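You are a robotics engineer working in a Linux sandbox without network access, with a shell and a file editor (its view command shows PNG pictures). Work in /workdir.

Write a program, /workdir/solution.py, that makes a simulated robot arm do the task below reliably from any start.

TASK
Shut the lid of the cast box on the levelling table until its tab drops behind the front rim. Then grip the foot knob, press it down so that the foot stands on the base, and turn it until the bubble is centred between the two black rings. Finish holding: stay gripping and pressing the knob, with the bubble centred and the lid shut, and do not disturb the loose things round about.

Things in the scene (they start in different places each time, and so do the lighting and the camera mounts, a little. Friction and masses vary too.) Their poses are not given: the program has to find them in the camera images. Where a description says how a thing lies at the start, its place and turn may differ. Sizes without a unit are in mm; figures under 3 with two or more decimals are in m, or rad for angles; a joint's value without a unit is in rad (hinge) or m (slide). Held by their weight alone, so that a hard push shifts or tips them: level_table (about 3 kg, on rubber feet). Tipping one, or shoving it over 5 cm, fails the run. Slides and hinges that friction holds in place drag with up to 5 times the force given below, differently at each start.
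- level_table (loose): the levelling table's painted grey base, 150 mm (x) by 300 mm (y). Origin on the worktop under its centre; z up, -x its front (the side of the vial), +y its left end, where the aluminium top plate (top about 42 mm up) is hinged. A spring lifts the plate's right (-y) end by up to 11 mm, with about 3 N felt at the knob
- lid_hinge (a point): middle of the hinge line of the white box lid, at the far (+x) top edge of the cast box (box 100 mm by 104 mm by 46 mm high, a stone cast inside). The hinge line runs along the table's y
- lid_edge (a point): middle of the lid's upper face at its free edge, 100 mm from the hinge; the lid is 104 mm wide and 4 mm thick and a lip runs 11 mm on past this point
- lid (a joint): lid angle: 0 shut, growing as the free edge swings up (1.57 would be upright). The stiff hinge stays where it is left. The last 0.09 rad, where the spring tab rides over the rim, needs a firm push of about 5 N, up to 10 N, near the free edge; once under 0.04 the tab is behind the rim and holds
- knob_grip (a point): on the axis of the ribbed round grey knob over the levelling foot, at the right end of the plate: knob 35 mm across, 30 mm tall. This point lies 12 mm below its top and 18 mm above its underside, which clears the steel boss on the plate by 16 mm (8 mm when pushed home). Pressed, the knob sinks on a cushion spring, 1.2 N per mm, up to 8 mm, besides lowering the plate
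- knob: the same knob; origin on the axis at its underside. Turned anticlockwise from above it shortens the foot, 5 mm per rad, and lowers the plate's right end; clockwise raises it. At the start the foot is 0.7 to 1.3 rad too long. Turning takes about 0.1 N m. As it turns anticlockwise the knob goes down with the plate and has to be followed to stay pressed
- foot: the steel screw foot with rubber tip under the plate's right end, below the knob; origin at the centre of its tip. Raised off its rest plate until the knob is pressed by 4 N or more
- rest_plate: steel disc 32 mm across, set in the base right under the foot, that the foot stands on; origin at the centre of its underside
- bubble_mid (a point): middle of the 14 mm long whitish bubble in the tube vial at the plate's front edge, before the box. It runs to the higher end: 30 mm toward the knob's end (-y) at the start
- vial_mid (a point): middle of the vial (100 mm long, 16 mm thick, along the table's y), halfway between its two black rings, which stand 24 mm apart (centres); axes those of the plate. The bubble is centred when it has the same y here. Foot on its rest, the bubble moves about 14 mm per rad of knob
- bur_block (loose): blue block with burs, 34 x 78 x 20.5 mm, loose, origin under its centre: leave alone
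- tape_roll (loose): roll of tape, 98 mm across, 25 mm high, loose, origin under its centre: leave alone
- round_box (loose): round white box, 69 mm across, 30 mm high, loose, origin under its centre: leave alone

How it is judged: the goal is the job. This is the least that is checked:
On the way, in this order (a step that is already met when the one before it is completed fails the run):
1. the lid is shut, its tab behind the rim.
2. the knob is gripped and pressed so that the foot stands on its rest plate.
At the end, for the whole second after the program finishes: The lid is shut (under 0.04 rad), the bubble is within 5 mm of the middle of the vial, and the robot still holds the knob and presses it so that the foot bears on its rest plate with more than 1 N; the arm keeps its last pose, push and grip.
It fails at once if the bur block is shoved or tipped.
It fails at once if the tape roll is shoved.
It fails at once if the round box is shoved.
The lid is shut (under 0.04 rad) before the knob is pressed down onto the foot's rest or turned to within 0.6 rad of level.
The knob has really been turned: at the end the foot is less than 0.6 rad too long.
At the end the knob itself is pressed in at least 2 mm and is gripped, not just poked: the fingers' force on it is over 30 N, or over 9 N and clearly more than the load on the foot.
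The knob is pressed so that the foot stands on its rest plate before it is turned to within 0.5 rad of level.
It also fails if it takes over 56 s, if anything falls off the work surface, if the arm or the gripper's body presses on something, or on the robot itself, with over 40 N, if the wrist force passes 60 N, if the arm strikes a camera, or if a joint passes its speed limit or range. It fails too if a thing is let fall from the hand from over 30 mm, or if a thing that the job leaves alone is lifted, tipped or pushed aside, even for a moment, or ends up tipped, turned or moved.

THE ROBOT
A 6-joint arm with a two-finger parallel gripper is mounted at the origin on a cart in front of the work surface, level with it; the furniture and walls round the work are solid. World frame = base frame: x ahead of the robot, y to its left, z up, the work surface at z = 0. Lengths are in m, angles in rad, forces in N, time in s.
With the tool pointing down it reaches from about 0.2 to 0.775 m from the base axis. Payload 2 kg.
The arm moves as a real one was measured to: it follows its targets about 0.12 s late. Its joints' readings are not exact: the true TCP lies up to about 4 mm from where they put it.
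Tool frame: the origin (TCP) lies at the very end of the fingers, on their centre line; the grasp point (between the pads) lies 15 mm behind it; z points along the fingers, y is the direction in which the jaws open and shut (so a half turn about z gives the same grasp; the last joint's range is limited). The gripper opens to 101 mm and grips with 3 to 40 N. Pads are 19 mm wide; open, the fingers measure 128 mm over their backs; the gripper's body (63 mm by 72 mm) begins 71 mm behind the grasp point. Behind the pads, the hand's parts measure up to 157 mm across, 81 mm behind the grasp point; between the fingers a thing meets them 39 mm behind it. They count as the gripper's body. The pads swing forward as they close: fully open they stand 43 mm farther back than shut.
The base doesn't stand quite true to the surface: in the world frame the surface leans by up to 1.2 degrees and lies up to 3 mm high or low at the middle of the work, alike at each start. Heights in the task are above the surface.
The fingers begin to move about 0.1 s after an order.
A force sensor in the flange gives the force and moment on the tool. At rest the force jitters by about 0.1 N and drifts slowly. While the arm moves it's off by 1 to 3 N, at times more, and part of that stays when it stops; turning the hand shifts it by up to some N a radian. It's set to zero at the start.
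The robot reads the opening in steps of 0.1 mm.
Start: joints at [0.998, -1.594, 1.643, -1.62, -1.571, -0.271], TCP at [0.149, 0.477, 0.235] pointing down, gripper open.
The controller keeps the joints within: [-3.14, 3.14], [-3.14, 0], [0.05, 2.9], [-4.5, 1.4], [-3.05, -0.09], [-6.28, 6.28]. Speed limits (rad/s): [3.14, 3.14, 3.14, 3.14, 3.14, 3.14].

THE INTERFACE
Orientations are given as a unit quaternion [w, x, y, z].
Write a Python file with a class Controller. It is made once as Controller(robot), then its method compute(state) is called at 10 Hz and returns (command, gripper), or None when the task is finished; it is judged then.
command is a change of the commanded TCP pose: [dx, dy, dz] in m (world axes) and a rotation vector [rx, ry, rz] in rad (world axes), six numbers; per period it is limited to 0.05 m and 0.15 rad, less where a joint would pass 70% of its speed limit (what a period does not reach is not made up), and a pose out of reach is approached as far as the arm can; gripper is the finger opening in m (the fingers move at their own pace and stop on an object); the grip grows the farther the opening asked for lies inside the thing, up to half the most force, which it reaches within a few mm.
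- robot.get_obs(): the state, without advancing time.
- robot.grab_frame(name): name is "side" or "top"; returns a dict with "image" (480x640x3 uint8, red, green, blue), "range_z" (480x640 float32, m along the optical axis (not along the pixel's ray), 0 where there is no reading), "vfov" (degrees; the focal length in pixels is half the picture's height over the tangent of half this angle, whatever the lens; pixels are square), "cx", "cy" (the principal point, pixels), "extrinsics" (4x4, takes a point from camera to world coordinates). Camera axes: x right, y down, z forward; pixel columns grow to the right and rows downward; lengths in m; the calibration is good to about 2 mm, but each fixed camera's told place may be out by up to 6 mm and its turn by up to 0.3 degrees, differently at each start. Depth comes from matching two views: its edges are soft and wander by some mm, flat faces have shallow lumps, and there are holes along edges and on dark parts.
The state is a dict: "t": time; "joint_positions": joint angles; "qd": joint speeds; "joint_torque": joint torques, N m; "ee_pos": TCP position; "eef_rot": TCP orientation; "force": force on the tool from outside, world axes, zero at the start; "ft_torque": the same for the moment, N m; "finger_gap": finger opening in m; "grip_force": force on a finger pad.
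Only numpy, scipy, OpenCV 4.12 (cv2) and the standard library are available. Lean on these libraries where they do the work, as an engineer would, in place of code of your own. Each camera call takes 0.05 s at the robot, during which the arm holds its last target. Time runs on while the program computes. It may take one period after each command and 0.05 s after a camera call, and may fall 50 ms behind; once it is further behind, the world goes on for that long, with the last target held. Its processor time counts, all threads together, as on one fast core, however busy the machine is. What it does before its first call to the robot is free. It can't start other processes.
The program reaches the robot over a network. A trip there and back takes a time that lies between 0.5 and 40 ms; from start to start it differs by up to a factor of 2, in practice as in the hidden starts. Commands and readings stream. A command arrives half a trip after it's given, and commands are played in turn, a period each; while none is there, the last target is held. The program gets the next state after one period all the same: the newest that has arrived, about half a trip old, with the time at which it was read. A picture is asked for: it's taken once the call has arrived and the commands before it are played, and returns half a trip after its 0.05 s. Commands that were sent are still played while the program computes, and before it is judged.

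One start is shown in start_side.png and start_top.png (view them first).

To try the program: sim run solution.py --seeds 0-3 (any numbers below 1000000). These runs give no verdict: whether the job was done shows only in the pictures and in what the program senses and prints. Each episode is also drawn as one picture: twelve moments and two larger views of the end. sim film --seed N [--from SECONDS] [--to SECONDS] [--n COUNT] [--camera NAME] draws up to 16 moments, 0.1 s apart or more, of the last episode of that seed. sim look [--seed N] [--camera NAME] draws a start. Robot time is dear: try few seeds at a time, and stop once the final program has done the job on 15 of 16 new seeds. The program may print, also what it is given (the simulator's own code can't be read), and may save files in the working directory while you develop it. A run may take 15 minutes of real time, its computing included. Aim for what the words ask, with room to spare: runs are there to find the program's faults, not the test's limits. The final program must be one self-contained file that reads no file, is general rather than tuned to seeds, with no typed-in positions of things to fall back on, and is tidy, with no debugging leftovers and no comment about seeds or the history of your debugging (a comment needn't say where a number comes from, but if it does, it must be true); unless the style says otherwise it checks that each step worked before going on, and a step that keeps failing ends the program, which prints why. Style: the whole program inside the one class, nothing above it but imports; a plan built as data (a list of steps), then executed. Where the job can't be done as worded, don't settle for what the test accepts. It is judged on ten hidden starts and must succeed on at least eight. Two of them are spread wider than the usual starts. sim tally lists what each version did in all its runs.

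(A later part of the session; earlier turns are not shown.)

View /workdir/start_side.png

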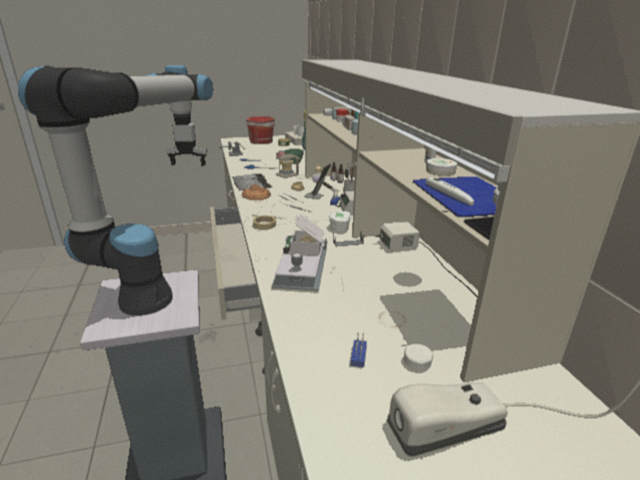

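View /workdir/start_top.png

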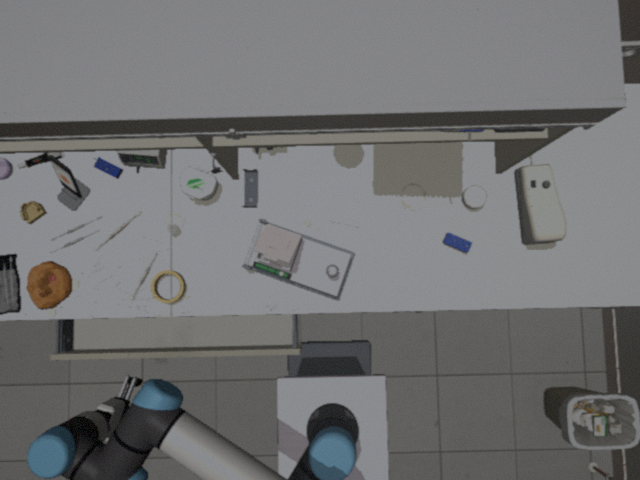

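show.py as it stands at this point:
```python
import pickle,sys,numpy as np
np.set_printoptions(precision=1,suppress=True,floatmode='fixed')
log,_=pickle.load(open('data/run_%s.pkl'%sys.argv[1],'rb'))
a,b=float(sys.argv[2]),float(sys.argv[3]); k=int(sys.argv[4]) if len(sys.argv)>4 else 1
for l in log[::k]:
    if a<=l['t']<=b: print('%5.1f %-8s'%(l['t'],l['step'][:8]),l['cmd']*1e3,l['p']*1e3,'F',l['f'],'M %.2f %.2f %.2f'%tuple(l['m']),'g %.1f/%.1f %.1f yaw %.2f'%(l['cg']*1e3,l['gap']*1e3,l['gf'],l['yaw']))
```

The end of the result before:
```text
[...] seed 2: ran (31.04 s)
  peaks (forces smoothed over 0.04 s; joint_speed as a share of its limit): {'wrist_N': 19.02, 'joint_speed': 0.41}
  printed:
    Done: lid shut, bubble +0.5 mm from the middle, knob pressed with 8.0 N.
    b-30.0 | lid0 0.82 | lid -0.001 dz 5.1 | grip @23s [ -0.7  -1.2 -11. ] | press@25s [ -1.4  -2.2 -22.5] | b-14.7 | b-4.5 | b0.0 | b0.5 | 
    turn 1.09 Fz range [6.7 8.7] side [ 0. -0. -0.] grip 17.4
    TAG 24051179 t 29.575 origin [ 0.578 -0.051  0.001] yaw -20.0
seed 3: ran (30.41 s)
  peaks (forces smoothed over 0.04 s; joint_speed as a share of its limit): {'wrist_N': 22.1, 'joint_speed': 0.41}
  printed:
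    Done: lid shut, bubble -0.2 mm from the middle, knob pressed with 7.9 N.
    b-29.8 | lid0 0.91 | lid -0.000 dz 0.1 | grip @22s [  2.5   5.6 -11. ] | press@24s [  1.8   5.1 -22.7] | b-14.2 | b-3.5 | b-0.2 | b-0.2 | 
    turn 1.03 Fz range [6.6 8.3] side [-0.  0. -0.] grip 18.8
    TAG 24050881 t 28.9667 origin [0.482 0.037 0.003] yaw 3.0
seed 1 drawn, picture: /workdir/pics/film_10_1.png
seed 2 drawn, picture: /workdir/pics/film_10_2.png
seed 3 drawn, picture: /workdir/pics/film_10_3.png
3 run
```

View /workdir/pics/film_10_1.png

```bash
cd /workdir; python show.py 24050277 4 29 2| cut -c1-140
```

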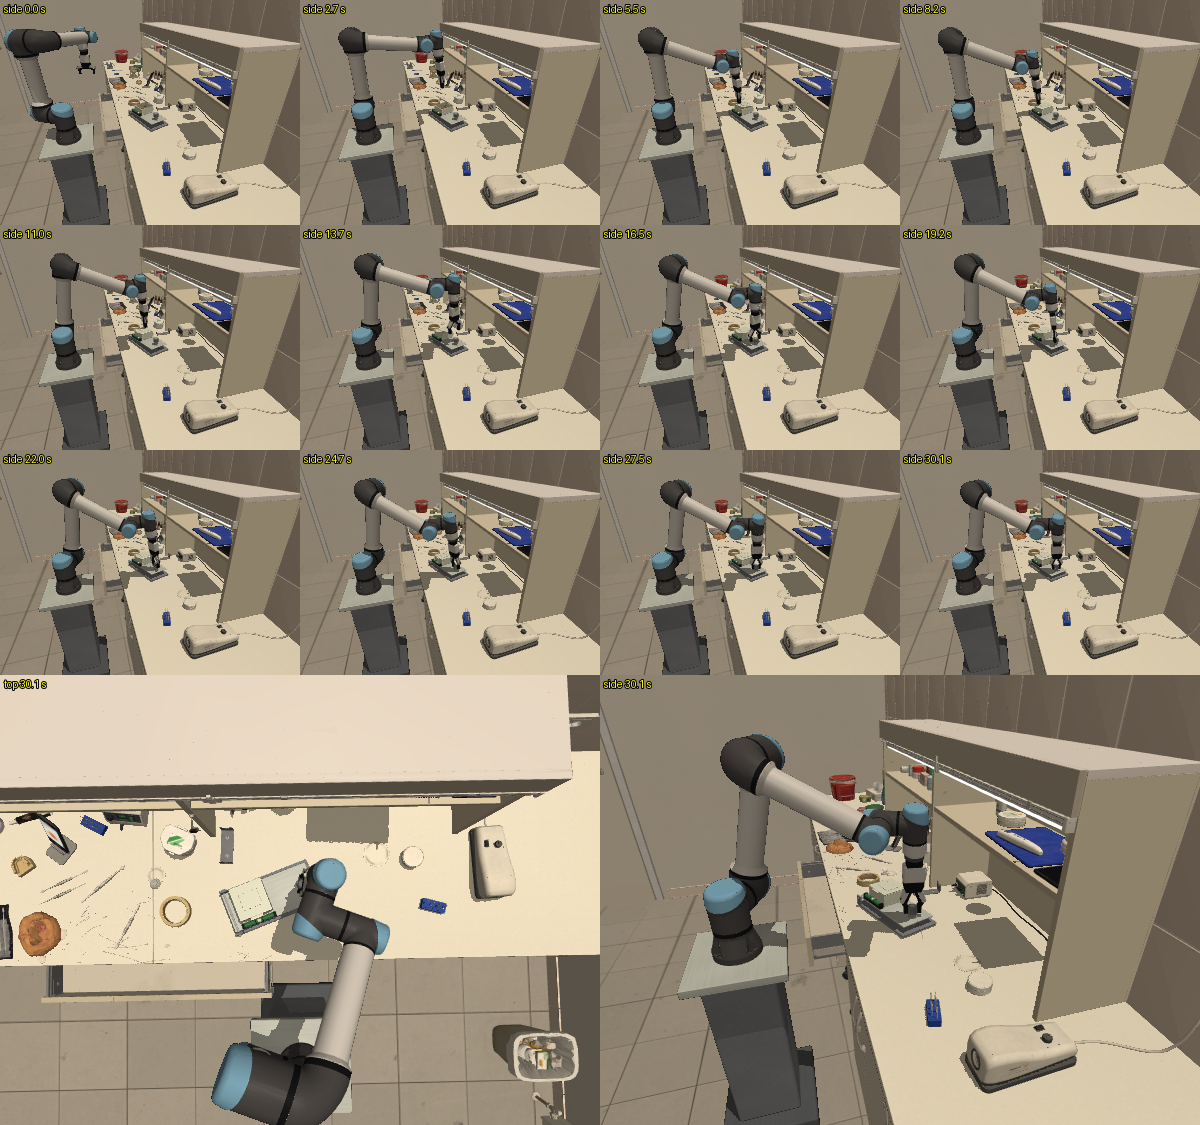

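```text
  4.1 shut the [ 17.8  80.0 144.3] [ 23.3  79.9 148.2] F [ 0.1  0.4 -0.3] M 0.17 -0.02 0.01 g 0.0/-0.0 0.0 yaw -0.00
  4.3 shut the [ 12.2  80.0 139.9] [ 18.6  80.0 144.8] F [ 0.6 -0.1 -0.1] M 0.64 -0.04 0.00 g 0.0/-0.0 0.4 yaw 0.00
  4.5 shut the [  6.9  80.0 134.9] [ 13.1  80.0 140.6] F [ 0.7 -0.7  0.1] M 1.07 -0.09 -0.01 g 0.0/0.0 0.4 yaw 0.00
  4.7 shut the [  2.0  80.0 129.3] [  7.8  80.0 135.7] F [ 0.8 -0.5  0.1] M 1.01 -0.13 0.01 g 0.0/0.0 0.3 yaw 0.00
  4.9 shut the [ -2.5  80.0 123.1] [  2.8  80.0 130.1] F [ 1.3 -0.5  1.0] M 0.84 -0.14 -0.00 g 0.0/0.0 0.3 yaw 0.00
  5.1 shut the [ -6.4  80.0 116.4] [ -1.7  80.0 124.1] F [ 0.5 -0.1  0.4] M 0.77 -0.13 -0.00 g 0.0/0.0 0.3 yaw -0.00
  5.3 shut the [ -8.1  80.0 112.0] [ -5.7  80.0 117.5] F [ 1.2 -0.2  0.5] M 0.68 -0.13 0.01 g 0.0/0.0 0.3 yaw 0.00
  5.5 shut the [ -8.1  80.0 110.2] [ -7.9  80.0 112.5] F [ 0.1 -0.5  0.5] M 0.61 -0.27 -0.01 g 0.0/0.0 0.3 yaw 0.00
  5.7 shut the [ -8.1  80.0 108.4] [ -8.1  79.9 110.5] F [-0.6 -0.2  0.9] M -0.47 -0.43 -0.01 g 0.0/0.0 0.3 yaw -0.00
  5.9 shut the [ -8.1  80.0 106.6] [ -8.1  80.0 108.7] F [-1.1 -0.5  0.8] M -0.56 -0.17 -0.01 g 0.0/0.0 0.3 yaw -0.00
  6.1 shut the [ -8.1  80.0 104.8] [ -8.1  80.0 106.9] F [-0.9 -0.3  1.3] M -0.67 -0.14 -0.01 g 0.0/0.0 0.3 yaw -0.00
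  6.3 shut the [ -8.1  80.0 103.0] [ -8.2  79.9 105.1] F [-3.3  0.1  3.0] M -2.88 -0.29 -0.02 g 0.0/0.0 1.3 yaw -0.00
  6.5 shut the [ -8.1  80.0 101.2] [ -8.2  79.9 103.3] F [-1.2 -0.3  1.3] M -1.42 -0.36 -0.02 g 0.0/0.0 0.7 yaw -0.00
  6.7 shut the [-8.1 80.0 99.4] [ -8.1  80.0 101.5] F [-0.0 -0.2  0.3] M -0.13 -0.13 0.00 g 0.0/0.0 0.1 yaw -0.00
  6.9 shut the [-8.1 80.0 97.6] [-8.1 80.0 99.6] F [-0.1  0.1  0.6] M -0.48 -0.24 -0.01 g 0.0/0.0 0.3 yaw 0.00
  7.1 shut the [-8.1 80.0 96.4] [-8.1 79.7 98.2] F [-3.7 -2.1  7.9] M -4.61 -2.28 -0.08 g 0.0/0.0 3.7 yaw -0.00
  7.3 shut the [-8.1 80.0 95.6] [-8.0 79.2 97.2] F [-6.4 -4.9 11.9] M -7.11 -5.16 -0.17 g 0.0/0.1 5.9 yaw -0.00
  7.5 check th [ -8.1  80.0 102.6] [-8.0 79.1 97.0] F [-8.5 -4.1 15.4] M -9.19 -4.74 -0.16 g 0.0/0.1 7.5 yaw -0.00
  7.7 check th [ -9.3  80.0 105.0] [ -8.1  79.9 101.3] F [ 0.2 -0.8 -0.3] M 0.02 0.01 -0.01 g 0.0/-0.0 0.0 yaw -0.00
  7.9 check th [-12.5  80.0 105.0] [ -9.1  80.0 104.9] F [ 0.5 -0.4 -0.4] M 0.10 0.01 -0.01 g 0.0/-0.0 0.0 yaw 0.00
  8.1 check th [-12.5  80.0 105.0] [-12.0  80.0 105.0] F [ 0.2 -0.1  0.2] M -0.08 -0.01 0.00 g 0.0/-0.0 0.0 yaw -0.00
  8.3 check th [-12.5  80.0 105.0] [-12.5  80.0 105.0] F [ 0.1 -0.2  0.1] M 0.00 -0.00 -0.00 g 0.0/-0.0 0.0 yaw -0.00
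  8.5 check th [-12.5  80.0 104.1] [-12.5  80.0 105.0] F [ 0.1 -0.1 -0.0] M -0.00 -0.01 0.00 g 0.0/-0.0 0.0 yaw -0.00
  8.7 check th [-12.5  80.0 102.3] [-12.5  80.0 104.3] F [-0.3  0.0 -0.0] M 0.01 0.00 -0.00 g 0.0/-0.0 0.0 yaw 0.00
  8.9 check th [-12.5  80.0 100.5] [-12.5  80.0 102.6] F [-0.6  0.2  0.3] M -0.04 0.00 -0.00 g 0.0/-0.0 0.0 yaw 0.00
  9.1 check th [-12.5  80.0  98.7] [-12.5  80.0 100.8] F [-0.6 -0.1 -0.3] M 0.02 -0.02 -0.00 g 0.0/-0.0 0.0 yaw 0.00
  9.3 check th [-12.5  80.0  96.9] [-12.5  80.0  99.0] F [-0.8  0.4  1.5] M -0.36 -0.05 0.00 g 0.0/0.0 0.9 yaw 0.00
  9.5 check th [-12.5  80.0 102.9] [-12.4  79.5  97.9] F [-3.2 -2.5  6.2] M -3.16 -2.90 -0.09 g 0.0/0.0 3.1 yaw -0.00
  9.7 check th [ -3.1  80.0 105.0] [-12.5  80.0 101.8] F [ 0.2  0.1 -0.5] M 0.04 -0.00 0.01 g 0.0/-0.0 0.0 yaw -0.00
  9.9 check th [ 38.1  80.0 105.0] [ -3.9  80.0 105.1] F [-2.3  0.3 -0.4] M -0.71 0.03 -0.00 g 0.0/-0.0 0.0 yaw -0.00
 10.1 check th [ 47.5  80.0 105.0] [ 31.3  79.8 105.3] F [ 0.9 -0.4 -0.1] M 0.51 -0.03 -0.00 g 0.0/-0.0 0.0 yaw -0.00
 10.3 check th [ 47.5  80.0 105.0] [ 46.6  80.0 104.9] F [-0.5 -0.4 -0.9] M 0.18 0.00 -0.01 g 0.0/-0.0 0.0 yaw 0.00
 10.5 check th [ 47.5  80.0 105.0] [ 47.5  80.0 105.0] F [-0.6  0.0 -0.5] M 0.05 -0.01 0.00 g 0.0/-0.0 0.0 yaw 0.00
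 10.7 check th [ 47.5  80.0 103.2] [ 47.5  80.0 104.9] F [ 0.0 -0.0  0.1] M 0.01 -0.01 -0.01 g 0.0/-0.0 0.0 yaw -0.00
 10.9 check th [ 47.5  80.0 101.4] [ 47.5  80.0 103.5] F [0.7 0.1 0.2] M 0.01 -0.02 -0.00 g 0.0/-0.0 0.0 yaw 0.00
 11.1 check th [47.5 80.0 99.6] [ 47.5  80.0 101.7] F [0.6 0.2 0.2] M -0.03 0.01 -0.00 g 0.0/-0.0 0.0 yaw -0.00
 11.3 check th [47.5 80.0 97.8] [47.5 80.0 99.9] F [ 0.1 -0.1 -0.0] M -0.01 -0.02 -0.01 g 0.0/-0.0 0.0 yaw 0.00
 11.5 check th [ 47.5  80.0 100.1] [47.6 79.8 98.5] F [-2.5 -1.5  7.0] M -3.28 -1.19 -0.06 g 0.0/0.0 3.4 yaw -0.00
 11.7 check th [ 47.5  80.0 109.0] [47.4 79.9 99.8] F [ 0.1 -0.6 -0.9] M 0.03 0.03 -0.01 g 0.0/-0.0 0.0 yaw -0.00
 11.9 grip the [ 47.5  80.0 125.6] [ 47.5  80.0 103.9] F [-0.0 -0.2 -0.7] M -0.03 0.01 -0.01 g 0.0/-0.0 0.0 yaw -0.00
 12.1 grip the [ 47.1  78.4 132.9] [ 47.6  80.0 121.6] F [ 1.0  0.1 -0.4] M 0.06 -0.01 -0.01 g 70.0/-0.0 0.0 yaw -0.00
 12.3 grip the [ 44.0  66.3 132.3] [ 47.2  78.4 132.5] F [0.2 0.8 0.1] M 0.01 0.18 0.01 g 70.0/9.2 0.0 yaw -0.01
 12.5 grip the [ 38.5  45.1 131.1] [ 44.4  68.0 132.3] F [-0.2  1.3  0.2] M 0.03 0.21 0.01 g 70.0/34.6 0.0 yaw -0.10
 12.7 grip the [ 31.5  17.8 129.6] [ 39.4  48.1 131.3] F [-0.3  2.0  1.5] M -0.05 0.22 -0.00 g 70.0/60.1 0.0 yaw -0.27
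 12.9 grip the [ 23.8 -12.5 128.0] [ 32.6  21.7 129.9] F [-1.0  2.1 -0.3] M 0.16 0.20 -0.03 g 70.0/69.9 0.0 yaw -0.48
 13.1 grip the [ 16.0 -42.8 126.4] [ 25.0  -8.2 128.2] F [-1.5  4.5 -0.0] M 0.24 0.20 -0.05 g 70.0/69.9 0.0 yaw -0.73
 13.3 grip the [  9.0 -70.1 124.9] [ 17.2 -38.5 126.6] F [-0.6  5.2  0.1] M 0.35 0.16 -0.06 g 70.0/69.9 0.0 yaw -0.98
 13.5 grip the [  3.5 -91.3 123.7] [ 10.1 -66.2 125.1] F [-2.1  5.7  0.3] M 0.43 0.09 -0.09 g 70.0/69.9 0.0 yaw -1.21
 13.7 grip the [   0.4 -103.4  123.1] [  4.4 -88.2 123.9] F [-1.0  6.2  0.3] M 0.48 -0.00 -0.10 g 70.0/69.9 0.0 yaw -1.39
 13.9 grip the [   0.0 -105.0  123.0] [   0.9 -101.5  123.2] F [-0.4  6.9  0.2] M 0.52 -0.05 -0.12 g 70.0/69.9 0.0 yaw -1.50
 14.1 grip the [   0.0 -105.0  123.0] [   0.1 -104.9  123.0] F [-0.4  7.8  0.6] M 0.56 0.08 -0.11 g 70.0/69.9 0.0 yaw -1.53
 14.3 grip the [   0.0 -105.0  123.0] [   0.0 -105.0  123.0] F [-0.4  7.8  0.4] M 0.58 0.10 -0.12 g 70.0/69.9 0.0 yaw -1.53
 14.5 grip the [   0.0 -105.0  117.8] [   0.0 -105.0  122.9] F [-0.1 -0.0 -0.1] M 0.02 0.00 0.00 g 70.0/69.9 0.0 yaw -1.53
 14.7 grip the [   0.0 -105.0  105.4] [   0.0 -105.0  118.5] F [ 0.3 -0.4  0.1] M 0.01 -0.01 0.00 g 70.0/69.9 0.0 yaw -1.53
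 14.9 grip the [  -0.0 -105.0   90.6] [   0.1 -105.0  107.2] F [-0.1 -0.5  0.3] M 0.01 0.01 0.00 g 70.0/69.9 0.0 yaw -1.53
 15.1 grip the [  -0.0 -105.0   78.2] [   0.0 -105.0   92.8] F [ 0.2 -1.0  0.3] M -0.03 -0.02 0.01 g 70.0/69.9 0.0 yaw -1.53
 15.3 grip the [  -0.0 -105.0   73.0] [  -0.0 -105.0   80.0] F [-0.5  0.1 -0.9] M 0.01 0.04 -0.00 g 70.0/69.9 0.0 yaw -1.53
 15.5 grip the [  -0.0 -105.0   73.0] [  -0.1 -105.0   73.7] F [-0.2 -1.2  0.1] M 0.01 -0.04 0.01 g 70.0/69.9 0.0 yaw -1.53
 15.7 grip the [  -0.0 -105.0   73.0] [  -0.0 -105.0   73.0] F [-0.5 -1.0  0.0] M -0.00 -0.01 0.00 g 70.0/69.9 0.0 yaw -1.53
 15.9 grip the [  -0.0 -105.0   73.0] [  -0.0 -105.0   73.0] F [-0.0 -0.0  0.0] M -0.00 -0.00 0.00 g 68.0/69.9 0.0 yaw -1.53
 16.1 grip the [  -0.0 -105.0   73.0] [   0.0 -105.0   73.0] F [-0.1  0.1  0.1] M 0.00 0.00 0.00 g 64.0/68.0 0.0 yaw -1.53
 16.3 grip the [  -0.0 -105.0   73.0] [   0.0 -105.0   73.0] F [-0.2 -0.1  0.2] M -0.01 -0.02 0.00 g 60.0/64.0 0.0 yaw -1.53
 16.5 grip the [  -0.0 -105.0   73.0] [  -0.0 -105.0   73.0] F [-0.3 -0.0  0.2] M 0.01 -0.01 0.00 g 56.0/60.0 0.0 yaw -1.53
 16.7 grip the [  -0.0 -105.0   73.0] [   0.0 -105.0   73.0] F [-0.4  0.1  0.0] M 0.01 0.01 0.00 g 52.0/55.9 0.0 yaw -1.53
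 16.9 grip the [  -0.0 -105.0   73.0] [   0.0 -105.0   73.0] F [-0.5  0.0  0.3] M 0.01 0.00 -0.00 g 48.0/52.0 0.0 yaw -1.53
 17.1 grip the [  -0.0 -105.0   73.0] [  -0.0 -105.0   73.0] F [-0.4 -0.1  0.1] M 0.00 -0.01 -0.01 g 44.0/48.0 0.0 yaw -1.53
 17.3 grip the [  -0.0 -105.0   73.0] [  -0.0 -105.0   73.0] F [-0.5  0.5  0.7] M 0.01 -0.01 -0.00 g 40.0/44.0 0.0 yaw -1.53
 17.5 grip the [  -0.0 -105.0   73.0] [  -0.0 -105.0   73.0] F [-0.4  0.5  0.4] M 0.03 -0.01 -0.00 g 36.0/39.9 0.0 yaw -1.53
 17.7 grip the [  -0.0 -105.0   73.0] [   0.0 -105.0   73.0] F [-0.7  0.3  0.4] M -0.02 -0.01 -0.00 g 33.5/36.0 0.0 yaw -1.53
 17.9 grip the [   0.2 -105.0   73.0] [   0.5 -105.0   73.2] F [3.3 0.5 0.5] M 3.75 0.06 0.03 g 60.0/33.6 1.8 yaw -1.53
 18.1 grip the [   0.3 -105.0   73.0] [   0.2 -105.0   73.0] F [-0.3  0.8  0.9] M -0.02 0.01 -0.01 g 60.0/55.6 0.0 yaw -1.53
 18.3 grip the [   0.5 -105.0   73.0] [   0.3 -105.0   73.0] F [0.2 0.1 0.4] M 0.01 -0.02 -0.00 g 60.0/60.0 0.0 yaw -1.52
 18.5 grip the [   0.8 -105.0   73.0] [   0.4 -105.0   73.0] F [-0.6 -0.2  0.5] M -0.04 0.04 0.00 g 60.0/60.0 0.0 yaw -1.44
 18.7 grip the [   1.2 -105.0   73.1] [   0.8 -105.0   73.0] F [-0.4 -1.6 -0.0] M -0.11 0.08 0.03 g 60.0/60.0 0.0 yaw -1.29
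 18.9 grip the [   1.7 -104.9   73.1] [   1.2 -105.0   73.1] F [-1.2 -2.1  0.4] M -0.26 0.16 0.04 g 60.0/60.0 0.0 yaw -1.08
 19.1 grip the [   2.2 -104.9   73.2] [   1.7 -104.9   73.1] F [-1.5 -3.6 -0.4] M -0.39 0.14 0.06 g 60.0/60.0 0.0 yaw -0.85
 19.3 grip the [   2.7 -104.9   73.2] [   2.2 -104.9   73.1] F [ 0.0 -5.0 -0.9] M -0.51 0.12 0.08 g 60.0/60.0 0.0 yaw -0.60
 19.5 grip the [   3.1 -104.9   73.2] [   2.6 -104.9   73.2] F [-0.7 -5.8 -0.4] M -0.69 0.02 0.09 g 60.0/60.0 0.0 yaw -0.37
 19.7 grip the [   3.4 -104.9   73.3] [   3.1 -104.9   73.3] F [-1.3 -6.3  0.4] M -0.90 -0.08 0.10 g 60.0/60.0 0.0 yaw -0.17
 19.9 grip the [   3.5 -104.9   73.3] [   3.3 -104.9   73.3] F [ 0.9 -7.2 -0.8] M -0.83 -0.12 0.11 g 60.0/60.0 0.0 yaw -0.03
 20.1 grip the [   3.5 -104.9   73.3] [   3.4 -104.9   73.3] F [ 0.1 -7.1 -0.7] M -0.86 -0.17 0.11 g 60.0/60.0 0.0 yaw 0.03
 20.3 grip the [   3.5 -104.9   73.3] [   3.5 -104.9   73.3] F [ 0.7 -6.7 -0.5] M -0.90 -0.15 0.12 g 60.0/60.0 0.0 yaw 0.04
 20.5 grip the [   3.5 -104.9   73.3] [   3.5 -104.9   73.3] F [ 0.1  0.2 -0.1] M 0.02 0.00 -0.00 g 58.0/60.0 0.0 yaw 0.04
 20.7 grip the [   3.5 -104.9   73.3] [   3.5 -104.9   73.3] F [ 0.1 -0.1  0.0] M -0.02 0.00 -0.00 g 54.0/58.0 0.0 yaw 0.04
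 20.9 grip the [   3.5 -104.9   73.3] [   3.5 -104.9   73.3] F [-0.0 -0.2 -0.2] M 0.04 0.00 0.00 g 50.0/54.1 0.0 yaw 0.04
 21.1 grip the [   3.6 -107.0   73.3] [   3.5 -105.1   73.4] F [-0.6 -2.1  0.5] M -0.34 -1.88 -0.10 g 52.0/50.0 0.9 yaw 0.04
 21.3 grip the [   3.8 -113.1   73.3] [   3.5 -106.8   73.3] F [ 0.4  0.8 -0.2] M -0.00 0.16 0.01 g 52.0/52.0 0.0 yaw 0.04
 21.5 grip the [   3.8 -113.1   73.3] [   3.7 -112.2   73.3] F [0.3 0.4 0.6] M -0.07 -0.13 -0.00 g 21.5/52.0 0.0 yaw 0.04
 21.7 grip the [   3.7 -113.3   73.3] [   3.7 -113.5   73.4] F [-0.4 -1.6  1.2] M -0.93 -2.46 -0.11 g 21.5/32.4 19.3 yaw 0.04
 21.9 grip the [   3.7 -113.5   73.3] [   3.7 -113.5   73.4] F [-0.1 -1.1  1.1] M -0.55 -1.83 -0.07 g 21.5/32.4 19.3 yaw 0.04
 22.1 press th [   3.6 -113.6   71.9] [   3.7 -113.6   73.3] F [ 0.2 -0.2  1.2] M -0.36 -0.82 -0.03 g 21.5/32.4 19.3 yaw 0.04
 22.3 press th [   3.6 -113.7   70.5] [   3.7 -113.7   72.2] F [ 0.5 -1.0  1.8] M -0.23 -0.95 -0.04 g 21.5/32.4 18.9 yaw 0.04
 22.5 press th [   3.6 -113.8   69.1] [   3.7 -113.9   70.8] F [ 0.5 -0.8  2.0] M -0.24 -1.09 -0.06 g 21.5/32.4 18.5 yaw 0.04
 22.7 press th [   3.6 -113.9   67.7] [   3.7 -114.0   69.5] F [ 0.2 -0.9  2.8] M -0.34 -1.15 -0.07 g 21.5/32.4 18.0 yaw 0.04
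 22.9 press th [   3.5 -114.0   66.3] [   3.7 -114.1   68.1] F [ 0.7 -1.1  3.3] M -0.33 -1.14 -0.08 g 21.5/32.4 17.5 yaw 0.04
 23.1 press th [   3.5 -114.1   64.9] [   3.7 -114.3   66.8] F [ 0.4 -0.4  3.8] M -0.36 -1.10 -0.08 g 21.5/32.4 17.5 yaw 0.04
 23.3 press th [   3.4 -114.2   63.5] [   3.7 -114.4   65.4] F [ 0.1 -0.9  4.6] M -0.57 -0.57 -0.07 g 21.5/32.4 17.4 yaw 0.04
 23.5 press th [   3.4 -114.2   62.1] [   3.7 -114.5   64.1] F [-0.1 -0.6  5.7] M -0.87 -0.09 -0.04 g 21.5/32.4 17.4 yaw 0.04
 23.7 press th [   3.3 -114.2   61.3] [   3.7 -114.5   62.8] F [-0.5 -0.4  7.1] M -1.10 0.18 -0.04 g 21.5/32.4 17.5 yaw 0.04
 23.9 press th [   3.2 -114.2   61.2] [   3.7 -114.5   62.0] F [ 0.1 -0.6  7.9] M -0.90 0.21 -0.04 g 21.5/32.4 17.5 yaw 0.04
 24.1 press th [   3.1 -114.1   61.2] [   3.6 -114.5   62.0] F [ 0.3 -0.7  7.7] M -0.37 0.15 -0.04 g 21.5/32.4 17.5 yaw 0.04
 24.4 centre t [   3.0 -113.8   60.7] [   3.6 -114.5   61.9] F [ 0.3 -0.8  7.8] M -0.46 -0.23 -0.13 g 21.5/32.4 17.4 yaw 0.04
 24.6 centre t [   2.9 -113.6   60.0] [   3.5 -114.3   61.5] F [ 0.6 -1.6  7.6] M -0.37 -0.83 -0.15 g 21.5/32.4 17.3 yaw 0.12
 24.8 centre t [   2.8 -113.5   59.5] [   3.4 -114.3   60.9] F [ 1.1 -3.1  7.4] M -0.20 -2.79 -0.21 g 21.5/32.4 17.0 yaw 0.22
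 25.0 centre t [   2.7 -113.5   58.9] [   3.3 -114.2   60.3] F [ 2.1 -3.4  7.9] M -0.09 -2.47 -0.20 g 21.5/32.4 16.8 yaw 0.32
 25.2 centre t [   2.5 -113.4   58.4] [   3.2 -114.1   59.8] F [ 2.7 -2.2  8.2] M 0.01 -2.12 -0.17 g 21.5/32.4 16.7 yaw 0.42
 25.4 centre t [   2.4 -113.3   58.0] [   3.0 -114.0   59.3] F [ 2.7 -2.6  8.3] M 0.08 -1.92 -0.17 g 21.5/32.4 16.7 yaw 0.52
 25.6 centre t [   2.2 -113.3   57.3] [   2.9 -113.8   58.8] F [ 4.0 -2.9  7.5] M 0.30 -1.77 -0.16 g 21.5/32.4 16.7 yaw 0.62
 25.8 centre t [   2.0 -113.2   56.8] [   2.7 -113.8   58.2] F [ 4.1 -2.1  7.9] M 0.27 -1.80 -0.15 g 21.5/32.4 16.6 yaw 0.72
 26.0 centre t [   2.0 -113.4   56.8] [   2.5 -113.7   57.6] F [ 4.9 -2.9  8.0] M 0.05 -1.41 -0.15 g 21.5/32.4 16.6 yaw 0.82
 26.2 centre t [   2.0 -113.5   56.7] [   2.5 -113.7   57.5] F [ 5.0 -2.1  7.7] M 0.16 -0.97 -0.13 g 21.5/32.4 16.6 yaw 0.84
 26.4 centre t [   2.0 -113.5   56.7] [   2.5 -113.8   57.4] F [ 4.8 -1.9  7.6] M 0.26 -0.54 -0.12 g 21.5/32.4 16.6 yaw 0.84
 26.8 centre t [   1.8 -113.4   56.2] [   2.5 -113.8   57.3] F [ 4.6 -1.7  8.0] M 0.01 -0.34 -0.10 g 21.5/32.4 16.6 yaw 0.84
 27.0 centre t [   1.7 -113.4   55.8] [   2.4 -113.7   57.0] F [ 5.4 -1.5  7.7] M 0.82 -1.32 -0.13 g 21.5/32.3 17.0 yaw 0.91
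 27.2 centre t [   1.7 -113.4   55.6] [   2.2 -113.7   56.6] F [ 6.4 -2.1  7.9] M 0.83 -1.25 -0.14 g 21.5/32.3 17.0 yaw 0.99
 27.4 centre t [   1.7 -113.5   55.5] [   2.1 -113.7   56.3] F [ 6.1 -1.1  7.8] M 0.43 -0.83 -0.10 g 21.5/32.3 16.9 yaw 1.04
 27.6 centre t [   1.7 -113.6   55.5] [   2.2 -113.8   56.2] F [ 6.4 -0.8  7.6] M 0.52 -0.48 -0.10 g 21.5/32.3 16.9 yaw 1.05
 27.8 check th [   1.8 -113.6   55.4] [   2.2 -113.8   56.1] F [ 5.8 -0.5  8.0] M 0.23 -0.23 -0.08 g 21.5/32.3 16.9 yaw 1.05
 28.1 check th [   1.8 -113.6   55.4] [   2.2 -113.8   56.1] F [ 6.0 -0.3  8.1] M 0.01 -0.10 -0.07 g 21.5/32.3 16.9 yaw 1.05
 28.3 check th [   1.8 -113.6   55.4] [   2.2 -113.8   56.1] F [ 6.0 -0.2  8.0] M -0.03 -0.06 -0.08 g 21.5/32.3 16.9 yaw 1.05
 28.5 check th [   1.8 -113.6   55.4] [   2.2 -113.8   56.1] F [ 5.9 -0.2  7.9] M -0.01 -0.05 -0.08 g 21.5/32.3 16.9 yaw 1.05
 28.7 check th [   1.8 -113.6   55.4] [   2.2 -113.8   56.1] F [ 5.9 -0.5  7.7] M 0.01 -0.02 -0.07 g 21.5/32.3 16.9 yaw 1.05
```

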